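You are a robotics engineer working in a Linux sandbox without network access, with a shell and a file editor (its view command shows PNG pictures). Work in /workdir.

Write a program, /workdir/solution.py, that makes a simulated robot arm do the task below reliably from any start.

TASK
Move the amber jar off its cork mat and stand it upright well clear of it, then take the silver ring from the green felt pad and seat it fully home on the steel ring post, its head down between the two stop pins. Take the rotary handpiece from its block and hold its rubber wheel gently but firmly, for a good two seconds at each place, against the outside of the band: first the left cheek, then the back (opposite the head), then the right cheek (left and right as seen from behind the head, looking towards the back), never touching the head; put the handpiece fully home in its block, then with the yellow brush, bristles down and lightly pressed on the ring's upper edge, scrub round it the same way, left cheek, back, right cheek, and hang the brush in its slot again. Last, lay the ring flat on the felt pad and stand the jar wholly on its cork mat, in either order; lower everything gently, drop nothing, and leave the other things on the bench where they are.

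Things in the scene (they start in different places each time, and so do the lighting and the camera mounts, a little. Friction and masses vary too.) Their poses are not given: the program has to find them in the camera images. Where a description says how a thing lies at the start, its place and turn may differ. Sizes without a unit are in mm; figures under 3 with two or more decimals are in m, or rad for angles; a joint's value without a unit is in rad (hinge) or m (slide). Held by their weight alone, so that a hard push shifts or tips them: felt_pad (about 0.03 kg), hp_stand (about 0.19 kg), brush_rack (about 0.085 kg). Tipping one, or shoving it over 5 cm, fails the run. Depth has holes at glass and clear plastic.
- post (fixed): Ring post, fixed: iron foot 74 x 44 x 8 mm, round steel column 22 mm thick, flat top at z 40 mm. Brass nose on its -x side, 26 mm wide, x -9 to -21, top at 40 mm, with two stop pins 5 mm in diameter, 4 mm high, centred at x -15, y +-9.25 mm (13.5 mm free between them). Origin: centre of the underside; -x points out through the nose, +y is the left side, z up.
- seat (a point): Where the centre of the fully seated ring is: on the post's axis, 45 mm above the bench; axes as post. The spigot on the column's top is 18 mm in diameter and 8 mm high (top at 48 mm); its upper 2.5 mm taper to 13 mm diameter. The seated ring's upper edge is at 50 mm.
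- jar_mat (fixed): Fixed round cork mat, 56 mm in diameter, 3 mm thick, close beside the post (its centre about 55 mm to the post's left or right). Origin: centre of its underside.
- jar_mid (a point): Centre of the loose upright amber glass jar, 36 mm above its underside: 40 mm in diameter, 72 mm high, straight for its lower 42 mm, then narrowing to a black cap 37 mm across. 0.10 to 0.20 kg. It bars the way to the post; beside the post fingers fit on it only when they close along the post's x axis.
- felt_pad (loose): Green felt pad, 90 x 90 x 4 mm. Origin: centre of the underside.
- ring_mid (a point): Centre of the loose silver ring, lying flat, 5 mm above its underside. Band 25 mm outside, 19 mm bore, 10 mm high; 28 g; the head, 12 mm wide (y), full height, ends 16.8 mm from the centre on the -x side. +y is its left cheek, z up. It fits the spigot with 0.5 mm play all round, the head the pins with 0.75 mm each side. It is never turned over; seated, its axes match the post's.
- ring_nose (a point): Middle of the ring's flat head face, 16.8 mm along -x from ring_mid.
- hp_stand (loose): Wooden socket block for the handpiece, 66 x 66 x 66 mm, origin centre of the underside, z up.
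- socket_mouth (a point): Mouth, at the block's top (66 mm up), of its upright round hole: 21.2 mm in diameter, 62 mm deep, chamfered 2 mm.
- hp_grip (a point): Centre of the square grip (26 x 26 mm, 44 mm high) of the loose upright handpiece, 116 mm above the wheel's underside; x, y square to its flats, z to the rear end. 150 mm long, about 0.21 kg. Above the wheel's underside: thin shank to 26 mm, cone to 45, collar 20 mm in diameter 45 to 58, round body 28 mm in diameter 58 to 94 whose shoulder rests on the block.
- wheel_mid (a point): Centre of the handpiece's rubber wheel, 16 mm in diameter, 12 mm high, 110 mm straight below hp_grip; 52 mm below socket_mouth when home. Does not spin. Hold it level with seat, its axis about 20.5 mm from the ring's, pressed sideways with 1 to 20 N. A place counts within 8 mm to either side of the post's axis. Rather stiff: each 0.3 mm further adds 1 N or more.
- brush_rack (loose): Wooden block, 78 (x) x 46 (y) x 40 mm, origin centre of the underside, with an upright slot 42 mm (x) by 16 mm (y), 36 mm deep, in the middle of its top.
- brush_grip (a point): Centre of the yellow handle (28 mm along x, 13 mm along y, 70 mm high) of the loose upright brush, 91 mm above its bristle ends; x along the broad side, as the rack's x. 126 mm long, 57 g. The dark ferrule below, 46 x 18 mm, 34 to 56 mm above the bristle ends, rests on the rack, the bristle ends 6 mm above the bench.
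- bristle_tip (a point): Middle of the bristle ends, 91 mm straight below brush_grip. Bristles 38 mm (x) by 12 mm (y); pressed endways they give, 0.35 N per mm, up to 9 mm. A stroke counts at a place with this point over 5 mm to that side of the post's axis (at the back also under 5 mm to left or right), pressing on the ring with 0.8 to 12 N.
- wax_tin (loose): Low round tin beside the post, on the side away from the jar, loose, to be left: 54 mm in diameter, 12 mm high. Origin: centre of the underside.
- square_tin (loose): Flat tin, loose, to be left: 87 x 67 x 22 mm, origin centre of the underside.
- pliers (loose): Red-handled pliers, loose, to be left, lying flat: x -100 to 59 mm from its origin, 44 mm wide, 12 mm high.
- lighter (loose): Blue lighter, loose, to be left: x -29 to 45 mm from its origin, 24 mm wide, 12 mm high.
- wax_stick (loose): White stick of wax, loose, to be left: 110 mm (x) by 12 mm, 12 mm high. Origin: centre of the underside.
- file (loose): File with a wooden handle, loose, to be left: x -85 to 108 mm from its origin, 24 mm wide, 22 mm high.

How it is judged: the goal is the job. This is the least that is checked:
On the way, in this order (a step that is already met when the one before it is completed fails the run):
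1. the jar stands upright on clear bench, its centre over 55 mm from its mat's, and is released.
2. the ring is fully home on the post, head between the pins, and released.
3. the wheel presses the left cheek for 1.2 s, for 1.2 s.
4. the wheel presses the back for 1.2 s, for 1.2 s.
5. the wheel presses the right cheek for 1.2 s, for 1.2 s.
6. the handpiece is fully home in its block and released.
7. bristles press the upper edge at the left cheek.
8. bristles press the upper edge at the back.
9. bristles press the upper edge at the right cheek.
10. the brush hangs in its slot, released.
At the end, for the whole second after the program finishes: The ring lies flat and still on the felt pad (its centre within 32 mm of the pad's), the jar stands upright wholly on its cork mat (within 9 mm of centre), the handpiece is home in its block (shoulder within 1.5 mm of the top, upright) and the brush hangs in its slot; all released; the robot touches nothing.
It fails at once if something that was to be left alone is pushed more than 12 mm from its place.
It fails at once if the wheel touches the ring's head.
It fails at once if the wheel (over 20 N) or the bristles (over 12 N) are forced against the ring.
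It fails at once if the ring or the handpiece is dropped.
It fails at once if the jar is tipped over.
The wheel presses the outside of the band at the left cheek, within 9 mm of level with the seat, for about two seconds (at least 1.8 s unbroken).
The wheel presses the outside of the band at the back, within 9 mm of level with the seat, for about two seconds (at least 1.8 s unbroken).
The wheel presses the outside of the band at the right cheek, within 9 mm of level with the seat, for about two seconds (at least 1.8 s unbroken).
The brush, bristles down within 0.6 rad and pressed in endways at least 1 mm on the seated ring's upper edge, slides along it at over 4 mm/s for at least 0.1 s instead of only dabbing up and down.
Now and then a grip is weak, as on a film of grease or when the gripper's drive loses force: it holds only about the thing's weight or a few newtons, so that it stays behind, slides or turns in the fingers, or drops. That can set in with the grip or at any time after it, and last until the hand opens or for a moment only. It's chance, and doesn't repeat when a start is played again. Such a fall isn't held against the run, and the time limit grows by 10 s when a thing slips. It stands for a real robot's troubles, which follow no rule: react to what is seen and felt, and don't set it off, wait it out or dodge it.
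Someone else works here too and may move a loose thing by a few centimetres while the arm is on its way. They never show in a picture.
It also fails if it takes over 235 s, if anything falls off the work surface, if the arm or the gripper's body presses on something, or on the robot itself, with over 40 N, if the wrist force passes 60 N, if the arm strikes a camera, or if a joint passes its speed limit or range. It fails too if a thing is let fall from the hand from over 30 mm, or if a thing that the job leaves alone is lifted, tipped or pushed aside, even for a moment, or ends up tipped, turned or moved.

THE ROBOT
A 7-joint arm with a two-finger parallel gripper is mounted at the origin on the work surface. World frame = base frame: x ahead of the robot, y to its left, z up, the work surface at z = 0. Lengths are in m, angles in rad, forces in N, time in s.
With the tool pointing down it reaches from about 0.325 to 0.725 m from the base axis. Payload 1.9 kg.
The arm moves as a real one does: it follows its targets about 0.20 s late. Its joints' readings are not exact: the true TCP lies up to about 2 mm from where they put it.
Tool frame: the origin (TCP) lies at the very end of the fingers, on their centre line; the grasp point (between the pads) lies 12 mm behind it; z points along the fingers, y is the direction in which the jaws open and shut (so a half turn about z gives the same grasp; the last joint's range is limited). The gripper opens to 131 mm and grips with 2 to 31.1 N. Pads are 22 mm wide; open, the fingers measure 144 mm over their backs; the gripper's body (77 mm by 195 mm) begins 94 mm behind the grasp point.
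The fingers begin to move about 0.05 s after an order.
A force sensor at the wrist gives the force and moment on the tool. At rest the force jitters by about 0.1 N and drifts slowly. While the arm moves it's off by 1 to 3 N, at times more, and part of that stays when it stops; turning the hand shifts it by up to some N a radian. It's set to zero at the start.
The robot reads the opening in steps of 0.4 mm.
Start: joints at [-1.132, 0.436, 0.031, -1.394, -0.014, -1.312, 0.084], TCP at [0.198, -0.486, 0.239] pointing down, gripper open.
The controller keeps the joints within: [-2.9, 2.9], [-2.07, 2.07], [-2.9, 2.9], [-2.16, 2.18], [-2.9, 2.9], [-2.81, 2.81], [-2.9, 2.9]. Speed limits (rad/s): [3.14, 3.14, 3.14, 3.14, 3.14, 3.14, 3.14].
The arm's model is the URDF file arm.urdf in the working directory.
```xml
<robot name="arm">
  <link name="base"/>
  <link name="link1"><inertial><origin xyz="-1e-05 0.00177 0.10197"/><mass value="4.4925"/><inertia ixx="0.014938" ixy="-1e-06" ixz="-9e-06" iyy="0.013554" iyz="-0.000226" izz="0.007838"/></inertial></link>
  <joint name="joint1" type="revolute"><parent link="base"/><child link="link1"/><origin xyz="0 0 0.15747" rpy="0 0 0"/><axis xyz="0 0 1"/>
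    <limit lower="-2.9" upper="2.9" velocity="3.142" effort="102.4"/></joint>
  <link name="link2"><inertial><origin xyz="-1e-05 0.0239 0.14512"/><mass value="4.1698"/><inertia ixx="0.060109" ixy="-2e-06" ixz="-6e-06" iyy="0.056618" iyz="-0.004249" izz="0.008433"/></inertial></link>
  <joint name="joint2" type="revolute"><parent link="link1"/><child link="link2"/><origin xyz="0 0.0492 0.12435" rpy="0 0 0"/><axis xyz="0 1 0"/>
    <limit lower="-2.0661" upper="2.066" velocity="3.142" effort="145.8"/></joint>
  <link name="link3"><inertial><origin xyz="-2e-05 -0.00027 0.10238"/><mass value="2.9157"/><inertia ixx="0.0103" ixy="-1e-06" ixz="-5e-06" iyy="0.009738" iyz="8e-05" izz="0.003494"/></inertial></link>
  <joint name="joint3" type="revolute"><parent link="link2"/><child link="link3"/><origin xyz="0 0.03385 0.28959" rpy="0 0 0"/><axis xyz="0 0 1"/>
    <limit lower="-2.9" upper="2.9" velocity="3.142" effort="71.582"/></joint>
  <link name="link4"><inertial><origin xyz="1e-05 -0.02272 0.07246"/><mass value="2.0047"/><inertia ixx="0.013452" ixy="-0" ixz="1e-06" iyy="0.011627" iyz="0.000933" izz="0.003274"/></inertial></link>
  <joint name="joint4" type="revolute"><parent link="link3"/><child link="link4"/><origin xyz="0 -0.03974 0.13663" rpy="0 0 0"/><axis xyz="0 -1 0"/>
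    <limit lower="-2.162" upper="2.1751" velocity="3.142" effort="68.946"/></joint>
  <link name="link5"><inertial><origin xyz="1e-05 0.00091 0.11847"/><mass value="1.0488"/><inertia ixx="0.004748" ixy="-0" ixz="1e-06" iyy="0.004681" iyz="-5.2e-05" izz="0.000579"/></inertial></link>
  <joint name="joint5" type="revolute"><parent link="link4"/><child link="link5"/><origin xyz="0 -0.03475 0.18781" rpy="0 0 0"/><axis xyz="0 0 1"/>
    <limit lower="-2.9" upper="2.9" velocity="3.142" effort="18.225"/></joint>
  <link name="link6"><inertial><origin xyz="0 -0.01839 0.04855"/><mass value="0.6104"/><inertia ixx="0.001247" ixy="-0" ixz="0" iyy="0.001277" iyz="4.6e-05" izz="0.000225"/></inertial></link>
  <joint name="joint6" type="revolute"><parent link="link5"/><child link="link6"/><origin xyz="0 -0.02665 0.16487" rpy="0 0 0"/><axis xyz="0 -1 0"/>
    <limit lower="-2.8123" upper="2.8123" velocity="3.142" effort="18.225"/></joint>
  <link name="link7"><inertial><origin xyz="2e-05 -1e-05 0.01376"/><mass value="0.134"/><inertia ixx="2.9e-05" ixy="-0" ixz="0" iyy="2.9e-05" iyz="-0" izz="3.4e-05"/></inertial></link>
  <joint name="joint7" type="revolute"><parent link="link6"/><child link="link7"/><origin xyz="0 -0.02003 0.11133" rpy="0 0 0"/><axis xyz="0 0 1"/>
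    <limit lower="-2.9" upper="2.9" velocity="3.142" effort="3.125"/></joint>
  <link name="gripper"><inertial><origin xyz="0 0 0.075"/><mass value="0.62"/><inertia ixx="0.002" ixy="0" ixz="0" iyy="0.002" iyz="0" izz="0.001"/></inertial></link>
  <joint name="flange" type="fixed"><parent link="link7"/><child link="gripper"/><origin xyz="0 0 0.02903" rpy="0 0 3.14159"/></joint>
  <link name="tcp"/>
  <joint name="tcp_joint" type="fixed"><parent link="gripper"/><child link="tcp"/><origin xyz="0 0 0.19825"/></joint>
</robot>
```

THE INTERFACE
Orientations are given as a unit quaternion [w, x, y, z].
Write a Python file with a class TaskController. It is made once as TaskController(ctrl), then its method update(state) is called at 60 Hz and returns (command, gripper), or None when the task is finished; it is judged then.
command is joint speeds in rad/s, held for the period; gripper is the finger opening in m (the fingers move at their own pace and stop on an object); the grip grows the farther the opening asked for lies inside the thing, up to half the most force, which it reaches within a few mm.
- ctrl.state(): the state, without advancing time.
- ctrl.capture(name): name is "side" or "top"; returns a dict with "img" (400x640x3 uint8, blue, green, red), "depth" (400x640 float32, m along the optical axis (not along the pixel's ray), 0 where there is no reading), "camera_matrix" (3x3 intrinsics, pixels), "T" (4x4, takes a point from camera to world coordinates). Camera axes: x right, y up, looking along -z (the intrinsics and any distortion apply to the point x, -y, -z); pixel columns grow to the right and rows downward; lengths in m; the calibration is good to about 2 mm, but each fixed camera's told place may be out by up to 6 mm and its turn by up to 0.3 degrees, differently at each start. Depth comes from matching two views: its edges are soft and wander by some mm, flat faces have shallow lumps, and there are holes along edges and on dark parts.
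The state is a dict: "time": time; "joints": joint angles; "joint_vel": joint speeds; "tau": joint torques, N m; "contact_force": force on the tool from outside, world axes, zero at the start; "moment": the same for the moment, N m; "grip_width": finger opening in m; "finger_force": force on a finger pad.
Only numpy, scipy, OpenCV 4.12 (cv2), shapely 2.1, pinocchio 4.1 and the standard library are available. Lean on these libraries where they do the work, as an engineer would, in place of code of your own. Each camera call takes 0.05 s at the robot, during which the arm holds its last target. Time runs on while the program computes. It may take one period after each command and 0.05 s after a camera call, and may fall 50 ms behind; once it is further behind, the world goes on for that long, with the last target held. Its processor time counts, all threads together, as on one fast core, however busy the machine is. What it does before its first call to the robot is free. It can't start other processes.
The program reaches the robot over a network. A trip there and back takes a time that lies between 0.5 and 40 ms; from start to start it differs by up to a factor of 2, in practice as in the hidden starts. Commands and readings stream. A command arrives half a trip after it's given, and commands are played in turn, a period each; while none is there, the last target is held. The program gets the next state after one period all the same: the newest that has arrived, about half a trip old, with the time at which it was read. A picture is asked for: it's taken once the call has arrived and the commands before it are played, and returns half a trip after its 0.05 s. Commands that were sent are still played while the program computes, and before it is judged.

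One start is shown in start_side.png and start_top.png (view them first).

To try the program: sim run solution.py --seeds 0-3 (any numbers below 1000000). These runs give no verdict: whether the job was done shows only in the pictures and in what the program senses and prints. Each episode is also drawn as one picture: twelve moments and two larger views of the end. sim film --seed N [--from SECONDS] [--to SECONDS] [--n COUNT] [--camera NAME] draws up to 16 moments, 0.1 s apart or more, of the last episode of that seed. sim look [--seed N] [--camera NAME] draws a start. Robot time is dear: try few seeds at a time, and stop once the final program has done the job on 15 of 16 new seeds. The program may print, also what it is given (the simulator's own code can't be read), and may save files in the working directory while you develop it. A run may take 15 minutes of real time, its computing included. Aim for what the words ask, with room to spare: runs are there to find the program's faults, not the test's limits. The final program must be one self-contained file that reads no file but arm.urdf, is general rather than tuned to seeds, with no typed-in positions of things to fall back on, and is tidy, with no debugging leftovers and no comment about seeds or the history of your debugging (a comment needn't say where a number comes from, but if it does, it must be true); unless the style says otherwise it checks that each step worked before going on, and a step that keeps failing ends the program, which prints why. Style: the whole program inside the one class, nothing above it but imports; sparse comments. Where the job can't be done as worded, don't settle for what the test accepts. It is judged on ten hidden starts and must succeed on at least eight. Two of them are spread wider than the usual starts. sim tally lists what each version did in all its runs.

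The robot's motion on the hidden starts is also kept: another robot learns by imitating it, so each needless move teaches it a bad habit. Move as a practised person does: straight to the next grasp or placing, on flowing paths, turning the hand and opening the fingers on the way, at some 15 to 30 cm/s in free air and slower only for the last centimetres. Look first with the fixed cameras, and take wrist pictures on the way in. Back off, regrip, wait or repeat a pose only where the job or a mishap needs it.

View /workdir/start_side.png

View /workdir/start_top.png

```bash
cd /workdir; ls -la; sim --help; sim run --help; sim look --help; sim film --help; nproc; python3 -V; cat arm.urdf | head -5
```

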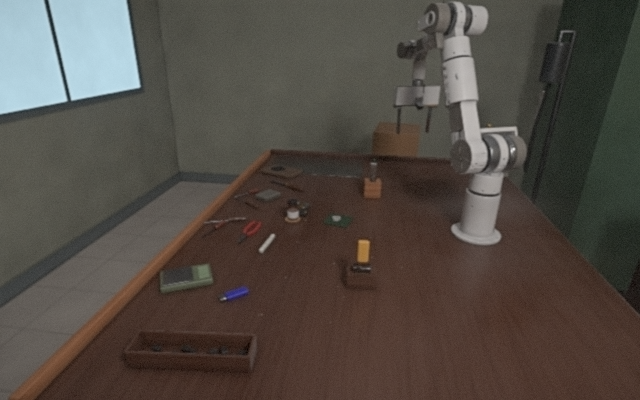

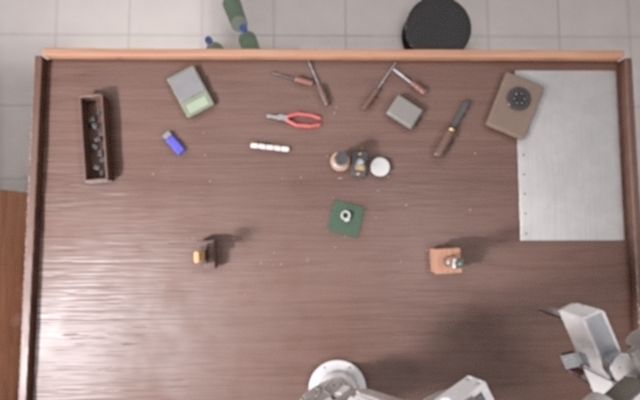

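```text
total 644
drwxr-xr-x  3 agent agent   4096 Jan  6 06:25 .
drwxr-xr-x 23 root  root    4096 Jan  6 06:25 ..
-rw-r--r--  1 agent agent   3476 Jan  1  1970 arm.urdf
drwxr-xr-x  2 agent agent   4096 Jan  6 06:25 pics
-rw-r--r--  1 agent agent 342422 Jan  1  1970 start_side.png
-rw-r--r--  1 agent agent 298524 Jan  1  1970 start_top.png
usage: sim [-h] {run,look,film,tally} ...

positional arguments:
  {run,look,film,tally}

options:
  -h, --help            show this help message and exit
usage: sim run [-h] [--seeds SEEDS] [--film] program

positional arguments:
  program

options:
  -h, --help     show this help message and exit
  --seeds SEEDS
  --film
usage: sim look [-h] [--seed SEED] [--camera CAMERA]

options:
  -h, --help       show this help message and exit
  --seed SEED
  --camera CAMERA
usage: sim film [-h] [--seed SEED] [--from START] [--to STOP] [--n N]
                [--camera CAMERA]

options:
  -h, --help       show this help message and exit
  --seed SEED
  --from START
  --to STOP
  --n N
  --camera CAMERA
4
Python 3.13.15
<robot name="arm">
  <link name="base"/>
  <link name="link1"><inertial><origin xyz="-1e-05 0.00177 0.10197"/><mass value="4.4925"/><inertia ixx="0.014938" ixy="-1e-06" ixz="-9e-06" iyy="0.013554" iyz="-0.000226" izz="0.007838"/></inertial></link>
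  <joint name="joint1" type="revolute"><parent link="base"/><child link="link1"/><origin xyz="0 0 0.15747" rpy="0 0 0"/><axis xyz="0 0 1"/>
    <limit lower="-2.9" upper="2.9" velocity="3.142" effort="102.4"/></joint>
```

```bash
cd /workdir; mkdir -p data; cat > cap.py <<'E'
import numpy as np, pickle, os, time
class TaskController:
    def __init__(s, ctrl):
        s.c=ctrl
    def update(s, st):
        d={'top':[s.c.capture('top') for i in range(6)],'side':[s.c.capture('side') for i in range(6)],'st':st}
        n='data/cap_%d.pkl'%int(abs(d['top'][0]['T'][0,3])*1e7)
        pickle.dump(d,open(n,'wb'))
        print(n, st, s.c.state()['time'])
        for k in ('top','side'): print(d[k][0]['T'], d[k][0]['camera_matrix'], d[k][0].keys())
        return None
E
time sim run cap.py --seeds 0-3; ls data pics; sim tally
```

```text
seed 0: ran (2.1 s)
  peaks (forces smoothed over 0.04 s; joint_speed as a share of its limit): {'wrist_N': 0.12, 'joint_speed': 0.0}
  printed:
    data/cap_4369020.pkl {'time': 0.0, 'joints': array([-1.13229424,  0.44485548,  0.03278331, -1.39385466, -0.0118152 ,
           -1.31251047,  0.0837124 ]), 'joint_vel': array([-0.00159745, -0.00427242, -0.00195051,  0.00370753, -0.00144756,
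            0.00259935,  0.0001285 ]), 'tau': array([-2.60986534e-02, -2.44058721e+01, -1.61565049e+00,  9.69082303e+00,
           -6.50246934e-01,  8.96423352e-03,  2.53456053e-02]), 'contact_force': array([0., 0., 0.]), 'moment': array([-0.00186037, -0.00120336, -0.00279829]), 'finger_force': 0.0, 'grip_width': 0.131296} 0.7917
    [[-0.00734219  0.99460084 -0.10351454  0.43690204]
     [-0.99997104 -0.00709556  0.0027506   0.03921287]
     [ 0.00200125  0.10353174  0.99462414  1.23264358]
     [ 0.          0.          0.          1.        ]] [[429.40683117   0.         321.04930856]
     [  0.         429.40683117 195.19986945]
     [  0.           0.           1.        ]] dict_keys(['img', 'depth', 'camera_matrix', 'T'])
    [[-0.98626806  0.0783598  -0.14537897  0.36259302]
     [-0.16415047 -0.36830096  0.91510056  1.26021578]
     [ 0.01816388  0.92639848  0.37610627  0.59594379]
     [ 0.          0.          0.          1.        ]] [[388.78984185   0.         320.82257881]
     [  0.         388.78984185 204.59160889]
     [  0.           0.           1.        ]] dict_keys(['img', 'depth', 'camera_matrix', 'T'])
seed 1: ran (2.01 s)
  peaks (forces smoothed over 0.04 s; joint_speed as a share of its limit): {'wrist_N': 0.12, 'joint_speed': 0.0}
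  printed:
    data/cap_4193960.pkl {'time': 0.0, 'joints': array([-1.1322856 ,  0.44486339,  0.03277126, -1.39386326, -0.01181276,
           -1.31248762,  0.08369532]), 'joint_vel': array([-0.00147097, -0.00395121, -0.00030038,  0.00445576, -0.00133899,
            0.00194284,  0.00037629]), 'tau': array([-2.24065155e-02, -2.43783991e+01, -1.60244321e+00,  9.72352657e+00,
           -6.25774323e-01,  1.95157950e-02,  2.49154518e-02]), 'contact_force': array([0., 0., 0.]), 'moment': array([ 0.00276138, -0.00631792,  0.00186922]), 'finger_force': 0.0, 'grip_width': 0.131296} 0.7083
    [[-2.00737399e-02  9.93401990e-01 -1.12913826e-01  4.19396013e-01]
     [-9.99793942e-01 -2.02863283e-02 -7.33969414e-04  4.97854181e-02]
     [-3.01973361e-03  1.12875825e-01  9.93604514e-01  1.25370298e+00]
     [ 0.00000000e+00  0.00000000e+00  0.00000000e+00  1.00000000e+00]] [[429.40683117   0.         321.04930856]
     [  0.         429.40683117 195.19986945]
     [  0.           0.           1.        ]] dict_keys(['img', 'depth', 'camera_matrix', 'T'])
    [[-0.9892552   0.03645305 -0.14158153  0.36215972]
     [-0.1447181  -0.38165044  0.91290723  1.27454468]
     [-0.0207564   0.92358763  0.3828251   0.61036214]
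     [ 0.          0.          0.          1.        ]] [[388.78984185   0.         320.82257881]
     [  0.         388.78984185 204.59160889]
     [  0.           0.           1.        ]] dict_keys(['img', 'depth', 'camera_matrix', 'T'])
seed 2: ran (2.03 s)
  peaks (forces smoothed over 0.04 s; joint_speed as a share of its limit): {'wrist_N': 0.12, 'joint_speed': 0.0}
  printed:
    data/cap_4308254.pkl {'time': 0.0, 'joints': array([-1.13227397,  0.44486369,  0.03277682, -1.39385547, -0.01182216,
           -1.31248069,  0.08370108]), 'joint_vel': array([-0.00019339, -0.00360612, -0.00071589,  0.00307699, -0.00144576,
            0.00150153,  0.00010894]), 'tau': array([-2.65942771e-02, -2.44036162e+01, -1.64350380e+00,  9.69052336e+00,
           -6.42720409e-01,  1.08287878e-02, -4.37080104e-03]), 'contact_force': array([0., 0., 0.]), 'moment': array([ 0.00069544,  0.00362818, -0.00197604]), 'finger_force': 0.0, 'grip_width': 0.131296} 0.7333
    [[ 0.01454715  0.99400037 -0.10840496  0.43082541]
     [-0.99954784  0.01730969  0.02458621  0.06674073]
     [ 0.02631516  0.10799829  0.99380274  1.25901238]
     [ 0.          0.          0.          1.        ]] [[429.40683117   0.         321.04930856]
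     [  0.         429.40683117 195.19986945]
     [  0.           0.           1.        ]] dict_keys(['img', 'depth', 'camera_matrix', 'T'])
    [[-0.98550232  0.0697085  -0.15468002  0.35843316]
     [-0.16962494 -0.38577566  0.90686522  1.27847593]
     [ 0.00354443  0.91995536  0.39200711  0.63211879]
     [ 0.          0.          0.          1.        ]] [[388.78984185   0.         320.82257881]
     [  0.         388.78984185 204.59160889]
     [  0.           0.           1.        ]] dict_keys(['img', 'depth', 'camera_matrix', 'T'])
seed 3: ran (2.09 s)
  peaks (forces smoothed over 0.04 s; joint_speed as a share of its limit): {'wrist_N': 0.12, 'joint_speed': 0.0}
  printed:
    data/cap_4438551.pkl {'time': 0.0, 'joints': array([-1.13228235,  0.44486213,  0.03276819, -1.39385645, -0.01180113,
           -1.31249217,  0.0837038 ]), 'joint_vel': array([-6.44855593e-04, -3.43542533e-03, -1.40489656e-03,  3.27836325e-03,
           -1.86478857e-03,  7.60071778e-04, -3.85411553e-06]), 'tau': array([ 1.29799143e-03, -2.43918843e+01, -1.62916044e+00,  9.66543356e+00,
           -6.43434657e-01,  2.67748135e-02,  3.06491870e-02]), 'contact_force': array([0., 0., 0.]), 'moment': array([-0.00183782, -0.0025549 , -0.00390689]), 'finger_force': 0.0, 'grip_width': 0.131296} 0.7833
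    [[ 0.02336665  0.99666858 -0.07813929  0.44385513]
     [-0.99969242  0.02264461 -0.01011381  0.04994247]
     [-0.00831068  0.07835159  0.99689115  1.25992271]
     [ 0.          0.          0.          1.        ]] [[429.40683117   0.         321.04930856]
     [  0.         429.40683117 195.19986945]
     [  0.           0.           1.        ]] dict_keys(['img', 'depth', 'camera_matrix', 'T'])
    [[-0.98712332  0.06486918 -0.14621747  0.34213946]
     [-0.15970749 -0.34822007  0.92370791  1.28407012]
     [ 0.00900431  0.93516564  0.35409625  0.59663934]
     [ 0.          0.          0.          1.        ]] [[388.78984185   0.         320.82257881]
     [  0.         388.78984185 204.59160889]
     [  0.           0.           1.        ]] dict_keys(['img', 'depth', 'camera_matrix', 'T'])
4 run
data:
cap_4193960.pkl
cap_4308254.pkl
cap_4369020.pkl
cap_4438551.pkl

pics:
version 1, cap.py: 4 runs, on seeds 0-3; peak wrist force 0 N, highest fall 0 mm, largest shift of a thing to be left alone 0 mm
The program as it stands hasn't run.

real	0m7.263s
user	0m0.023s
sys	0m0.008s
```

```bash
cd /workdir; sed -i 's/print(n, st, s.c.state()\[.time.\])/print(n)/; /for k in (.top/d' cap.py; sim run cap.py --seeds 4-15 | grep -E 'seed|data' > caplog; cat caplog | paste - - ; mv data/cap_4369020.pkl data/s0.pkl; mv data/cap_4193960.pkl data/s1.pkl; mv data/cap_4308254.pkl data/s2.pkl; mv data/cap_4438551.pkl data/s3.pkl
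cat caplog | paste - - | awk '{sub(":","",$2); print "mv "$NF" data/s"$2".pkl"}' | sh; ls data
cat > v1.py <<'E'
import pickle,cv2,numpy as np
ims=[]
for i in range(16):
    d=pickle.load(open(f'data/s{i}.pkl','rb'))
    ims.append(d['top'][0]['img'][40:340,120:540])
cv2.imwrite('pics/all.png',np.vstack([np.hstack(ims[k*4:k*4+4]) for k in range(4)]))
E
python3 v1.py; python3 -c "import matplotlib"
```

View /workdir/pics/all.png

```text
seed 4: ran (2.02 s)	    data/cap_4204520.pkl
seed 5: ran (2.07 s)	    data/cap_4293493.pkl
seed 6: ran (2.02 s)	    data/cap_4565159.pkl
seed 7: ran (2.07 s)	    data/cap_4161922.pkl
seed 8: ran (2.05 s)	    data/cap_4513488.pkl
seed 9: ran (2.07 s)	    data/cap_4297619.pkl
seed 10: ran (2.08 s)	    data/cap_4562027.pkl
seed 11: ran (2.06 s)	    data/cap_4263576.pkl
seed 12: ran (2.04 s)	    data/cap_4389839.pkl
seed 13: ran (2.03 s)	    data/cap_4536833.pkl
seed 14: ran (2.07 s)	    data/cap_4505508.pkl
seed 15: ran (2.02 s)	    data/cap_4268147.pkl
s0.pkl
s1.pkl
s10.pkl
s11.pkl
s12.pkl
s13.pkl
s14.pkl
s15.pkl
s2.pkl
s3.pkl
s4.pkl
s5.pkl
s6.pkl
s7.pkl
s8.pkl
s9.pkl
Traceback (most recent call last):
  File "<string>", line 1, in <module>
    import matplotlib
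ModuleNotFoundError: No module named 'matplotlib'
```

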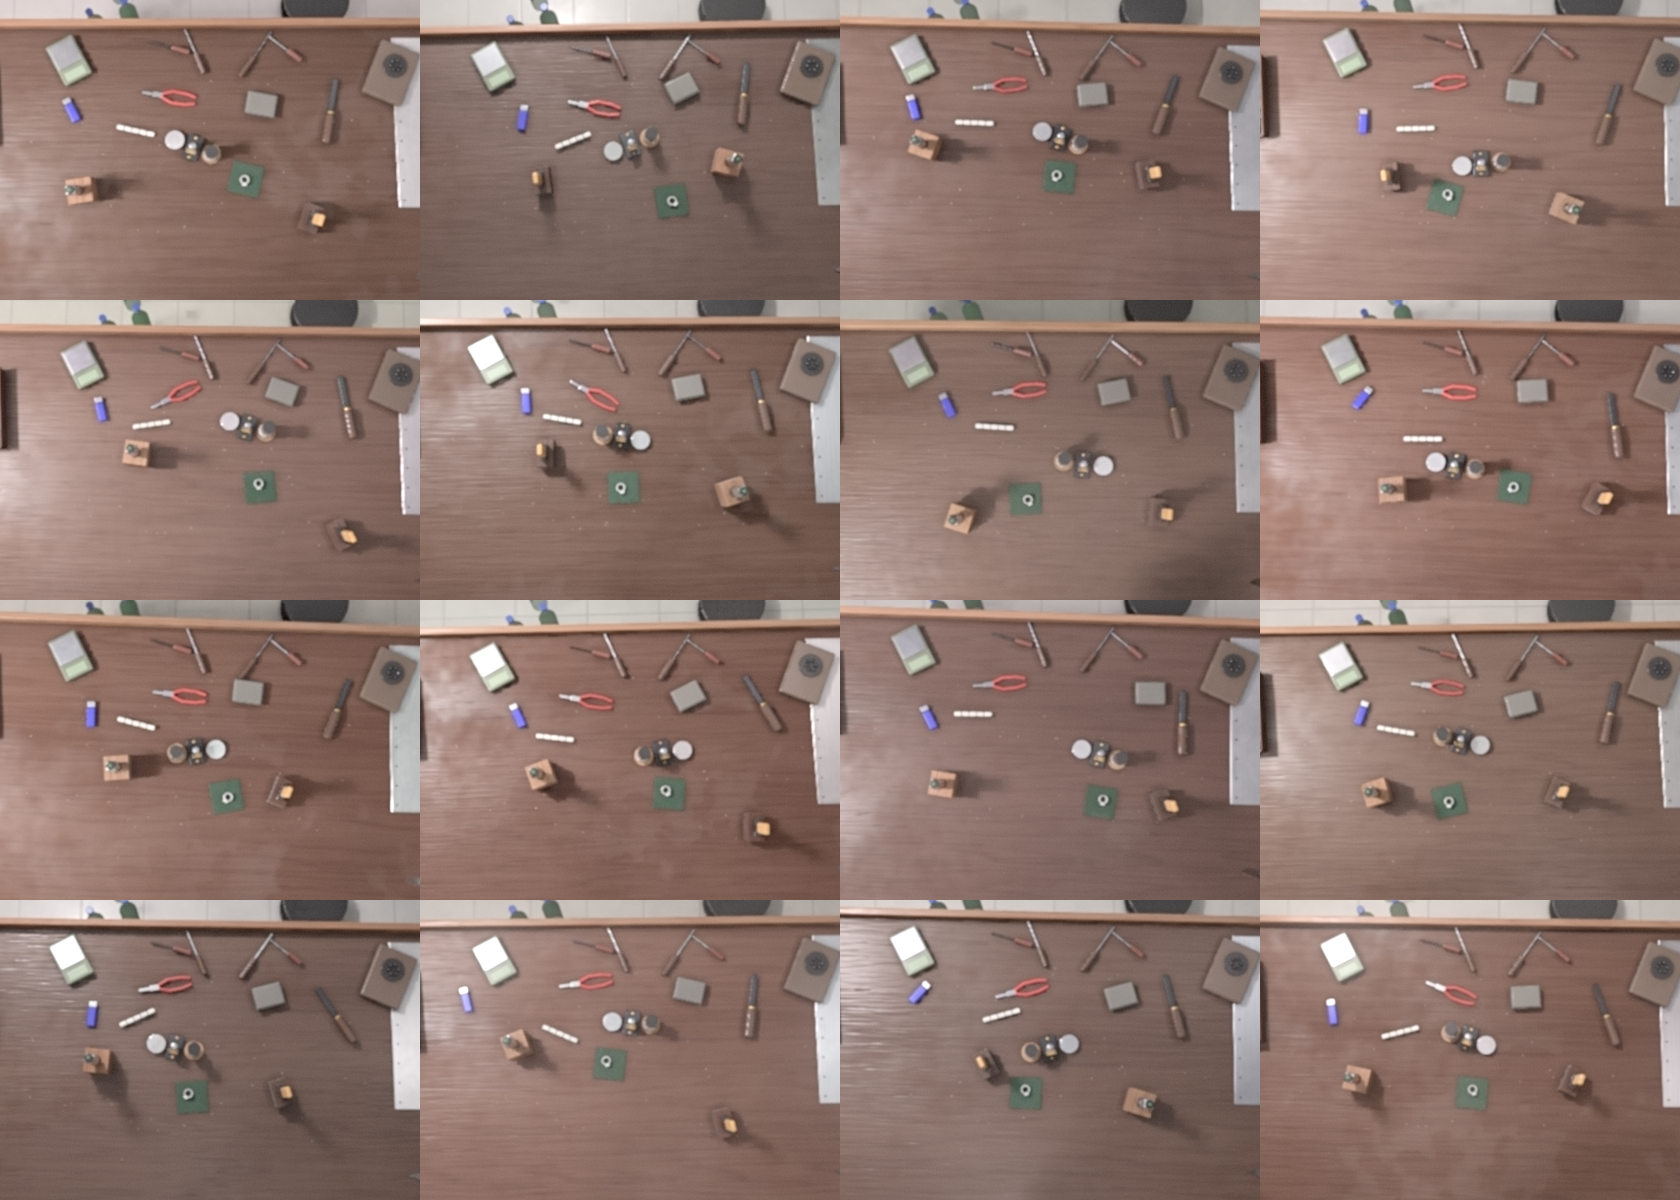

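```bash
cd /workdir; cat > util.py <<'E'
import pickle,cv2,numpy as np
def load(i): return pickle.load(open(f'data/s{i}.pkl','rb'))
def cloud(c,depth=None):
    d=c['depth'] if depth is None else depth
    K=c['camera_matrix'];T=c['T']
    v,u=np.mgrid[:400,:640]
    p=np.stack([(u-K[0,2])/K[0,0]*d,-(v-K[1,2])/K[1,1]*d,-d],-1)
    P=p@T[:3,:3].T+T[:3,3]; P[d==0]=np.nan
    return P
def proj(c,P):
    K=c['camera_matrix'];T=c['T']
    p=(np.asarray(P)-T[:3,3])@T[:3,:3]
    return np.stack([K[0,2]+K[0,0]*p[...,0]/-p[...,2],K[1,2]+K[1,1]*p[...,1]/p[...,2]],-1)
def hm(z,lo=-.005,hi=.08):
    im=cv2.applyColorMap(np.clip((np.nan_to_num(z)-lo)/(hi-lo)*255,0,255).astype(np.uint8),cv2.COLORMAP_TURBO); im[np.isnan(z)]=0; return im
E
cat > v2.py <<'E'
from util import *
rows=[]
for i,(u,v) in {0:(330,200),1:(350,210),5:(322,200)}.items():
    d=load(i)['top']
    a=np.mean([c['img'] for c in d],0).astype(np.uint8)
    Z=np.array([cloud(c)[...,2] for c in d])
    sl=np.s_[v-50:v+50,u-55:u+55]
    rows.append(np.hstack([cv2.resize(x[sl],None,fx=4,fy=4,interpolation=cv2.INTER_NEAREST) for x in (d[0]['img'],a,hm(Z[0]),hm(np.nanmean(Z,0)))]))
    print(np.nanmean(np.nanstd(Z,0)[250:330,200:450]),np.nanstd(np.nanmean(Z,0)[280:330,200:450]),np.nanmean(Z[:,280:330,200:450]), np.std([c['img'] for c in d],0).mean())
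cv2.imwrite('pics/a.png',np.vstack(rows))
d=load(0)
cv2.imwrite('pics/b.png',np.vstack([np.hstack([hm(cloud(d[k][0])[...,2],-.01,.16),hm(cloud(d[k][0])[...,2],-.015,.015)]) for k in ('top','side')]))
E
python3 v2.py 2>/dev/null
```

View /workdir/pics/a.png

View /workdir/pics/b.png

```text
0.002264565738712222 0.001567219656438298 0.0032359390379275385 1.1738757166623313
0.0022929108127663694 0.002214086735709588 0.0004948381983007165 1.2541260172285933
0.0022895700183977446 0.0016171875529793602 -0.005520688806636295 1.177841554866839
```

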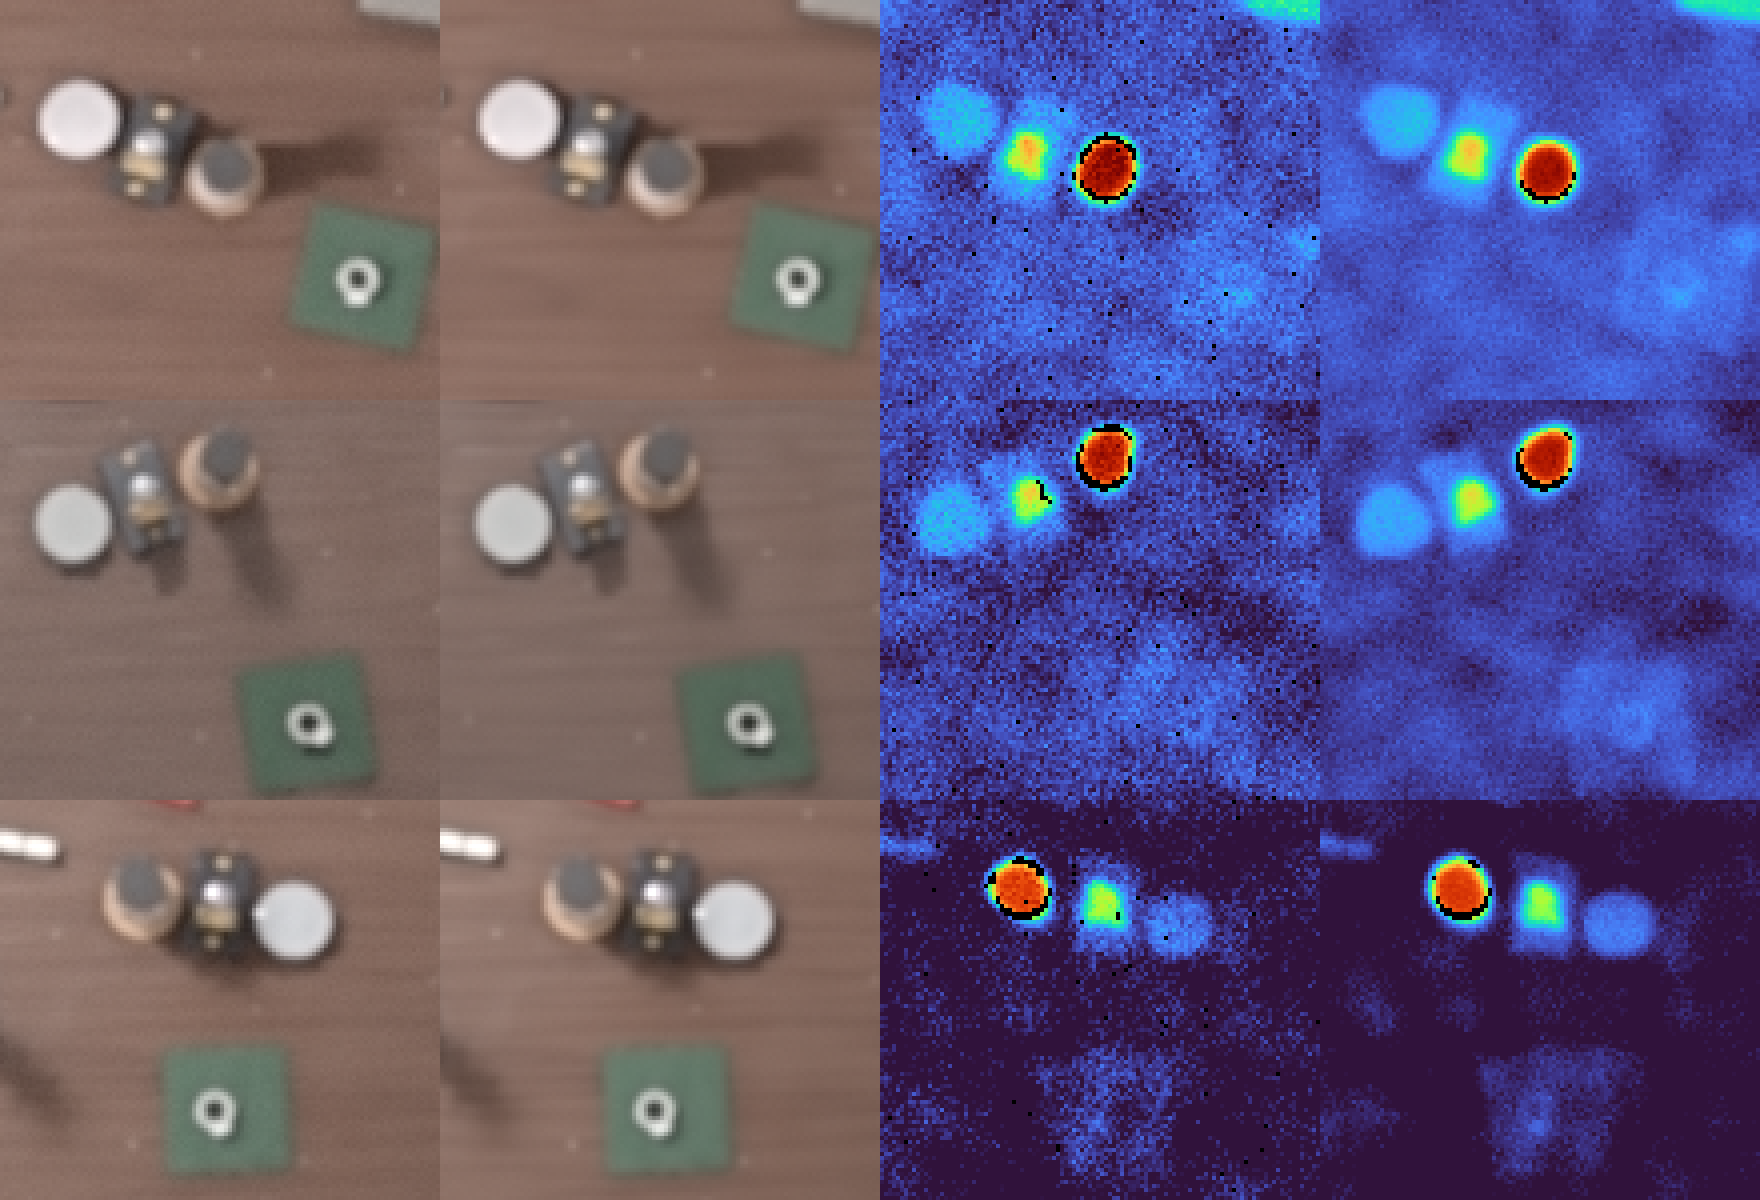

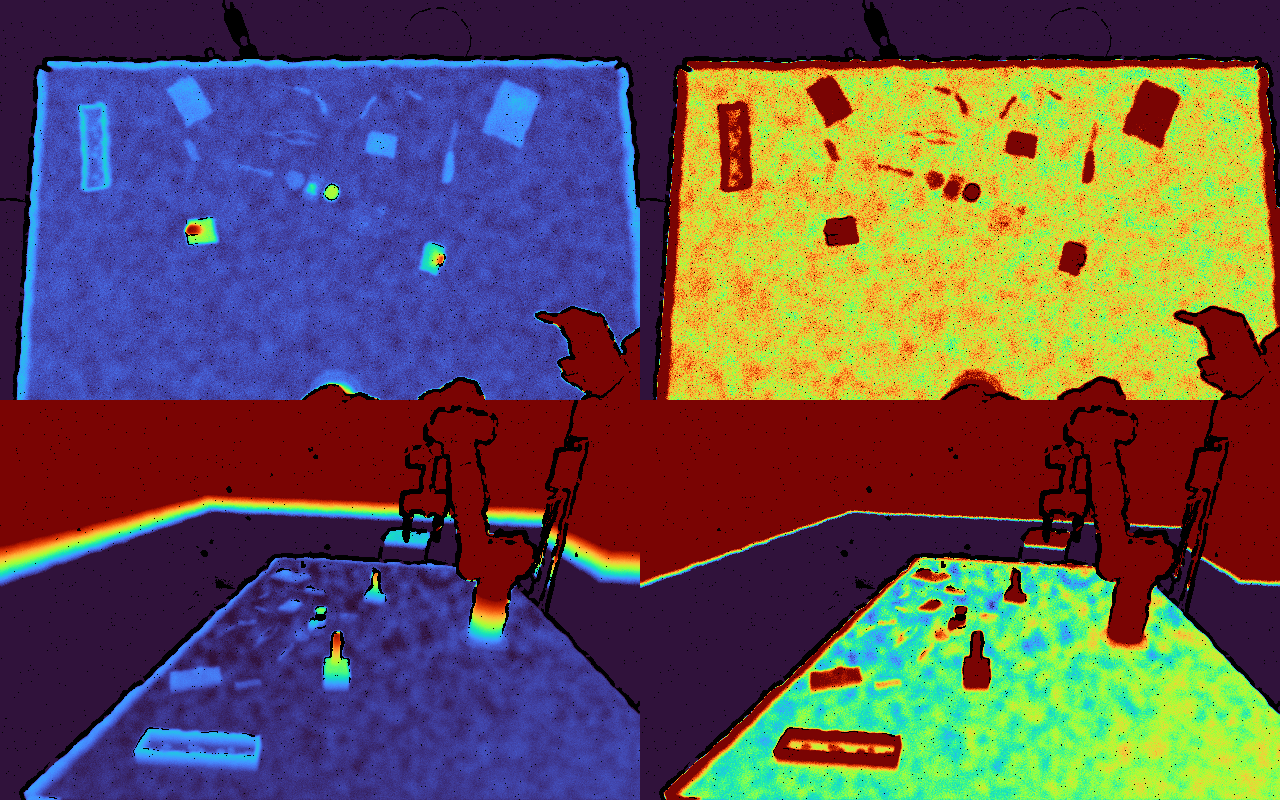

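```bash
cd /workdir; sim look --seed 0 --camera foo; sim look --seed 0; ls pics; cat > v3.py <<'E'
from util import *
from scipy import ndimage as ni
rows=[]
for i in range(8):
    D=load(i);d=D['top']
    a=np.mean([c['img'] for c in d],0).astype(np.uint8); b=np.mean([c['img'] for c in D['side']],0).astype(np.uint8)
    P=cloud(d[0])
    m=(P[...,2]>.055)&(P[...,2]<.18)&(P[...,0]>.2)&(P[...,0]<.75)&(abs(P[...,1])<.55)
    l,n=ni.label(ni.binary_closing(m,iterations=2))
    pts=[(np.nanmax(P[l==k][:,2]),np.nanmean(P[l==k],0)) for k in range(1,n+1) if (l==k).sum()>30]
    pts.sort(key=lambda x:x[0]); print(i,[(round(h,3),p.round(3).tolist()) for h,p in pts])
    r=[]
    for h,p in pts[:3]:
        for im,c in ((a,d[0]),(b,D['side'][0])):
            u,v=proj(c,[p[0],p[1],h/2]).astype(int); w=24 if im is a else 32
            r.append(cv2.resize(np.clip(im[v-w:v+w,u-w:u+w]*(1 if im is a else 1.6),0,255).astype(np.uint8),(300,300),interpolation=cv2.INTER_CUBIC))
    rows.append(np.hstack(r))
cv2.imwrite('pics/a.png',np.vstack(rows[:4]));cv2.imwrite('pics/b.png',np.vstack(rows[4:]))
import pinocchio as pin
m=pin.buildModelFromUrdf('arm.urdf');dd=m.createData()
for q in ([-1.132, 0.436, 0.031, -1.394, -0.014, -1.312, 0.084],D['st']['joints']):
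    pin.framesForwardKinematics(m,dd,np.array(q));print(dd.oMf[m.getFrameId('tcp')])
E
python3 v3.py
```

View /workdir/pics/a.png

View /workdir/pics/b.png

```text
picture: /workdir/pics/look_2.png
a.png
all.png
b.png
look_2.png
0 [(np.float64(0.082), [0.567, 0.008, 0.073]), (np.float64(0.134), [0.388, -0.267, 0.08]), (np.float64(0.16), [0.463, 0.358, 0.087])]
1 [(np.float64(0.08), [0.612, -0.034, 0.07]), (np.float64(0.132), [0.494, 0.275, 0.091]), (np.float64(0.158), [0.525, -0.241, 0.087])]
2 [(np.float64(0.085), [0.601, -0.074, 0.075]), (np.float64(0.134), [0.516, -0.267, 0.089]), (np.float64(0.164), [0.581, 0.357, 0.088])]
3 [(np.float64(0.082), [0.525, -0.053, 0.072]), (np.float64(0.135), [0.473, 0.26, 0.09]), (np.float64(0.16), [0.398, -0.23, 0.088])]
4 [(np.float64(0.078), [0.636, -0.13, 0.068]), (np.float64(0.131), [0.343, -0.334, 0.086]), (np.float64(0.157), [0.562, 0.234, 0.087])]
5 [(np.float64(0.071), [0.612, 0.093, 0.065]), (np.float64(0.125), [0.558, 0.251, 0.089]), (np.float64(0.155), [0.441, -0.265, 0.084])]
6 [(np.float64(0.087), [0.551, -0.03, 0.075]), (np.float64(0.137), [0.405, -0.297, 0.09]), (np.float64(0.163), [0.388, 0.248, 0.089])]
7 [(np.float64(0.078), [0.521, 0.022, 0.069]), (np.float64(0.132), [0.447, -0.322, 0.085]), (np.float64(0.155), [0.455, 0.242, 0.082])]
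  R =
    0.376936    -0.926239   -0.0004858
   -0.926239    -0.376936  -2.1867e-05
-0.000162862   0.00045821           -1
  p =  0.197879 -0.486253  0.238277

  R =
   0.377894   -0.925847 -0.00185747
  -0.925799   -0.377893  0.00961477
-0.00960374 -0.00191372   -0.999952
  p =  0.199004 -0.485279  0.233495

refused: cameras: side, top
```

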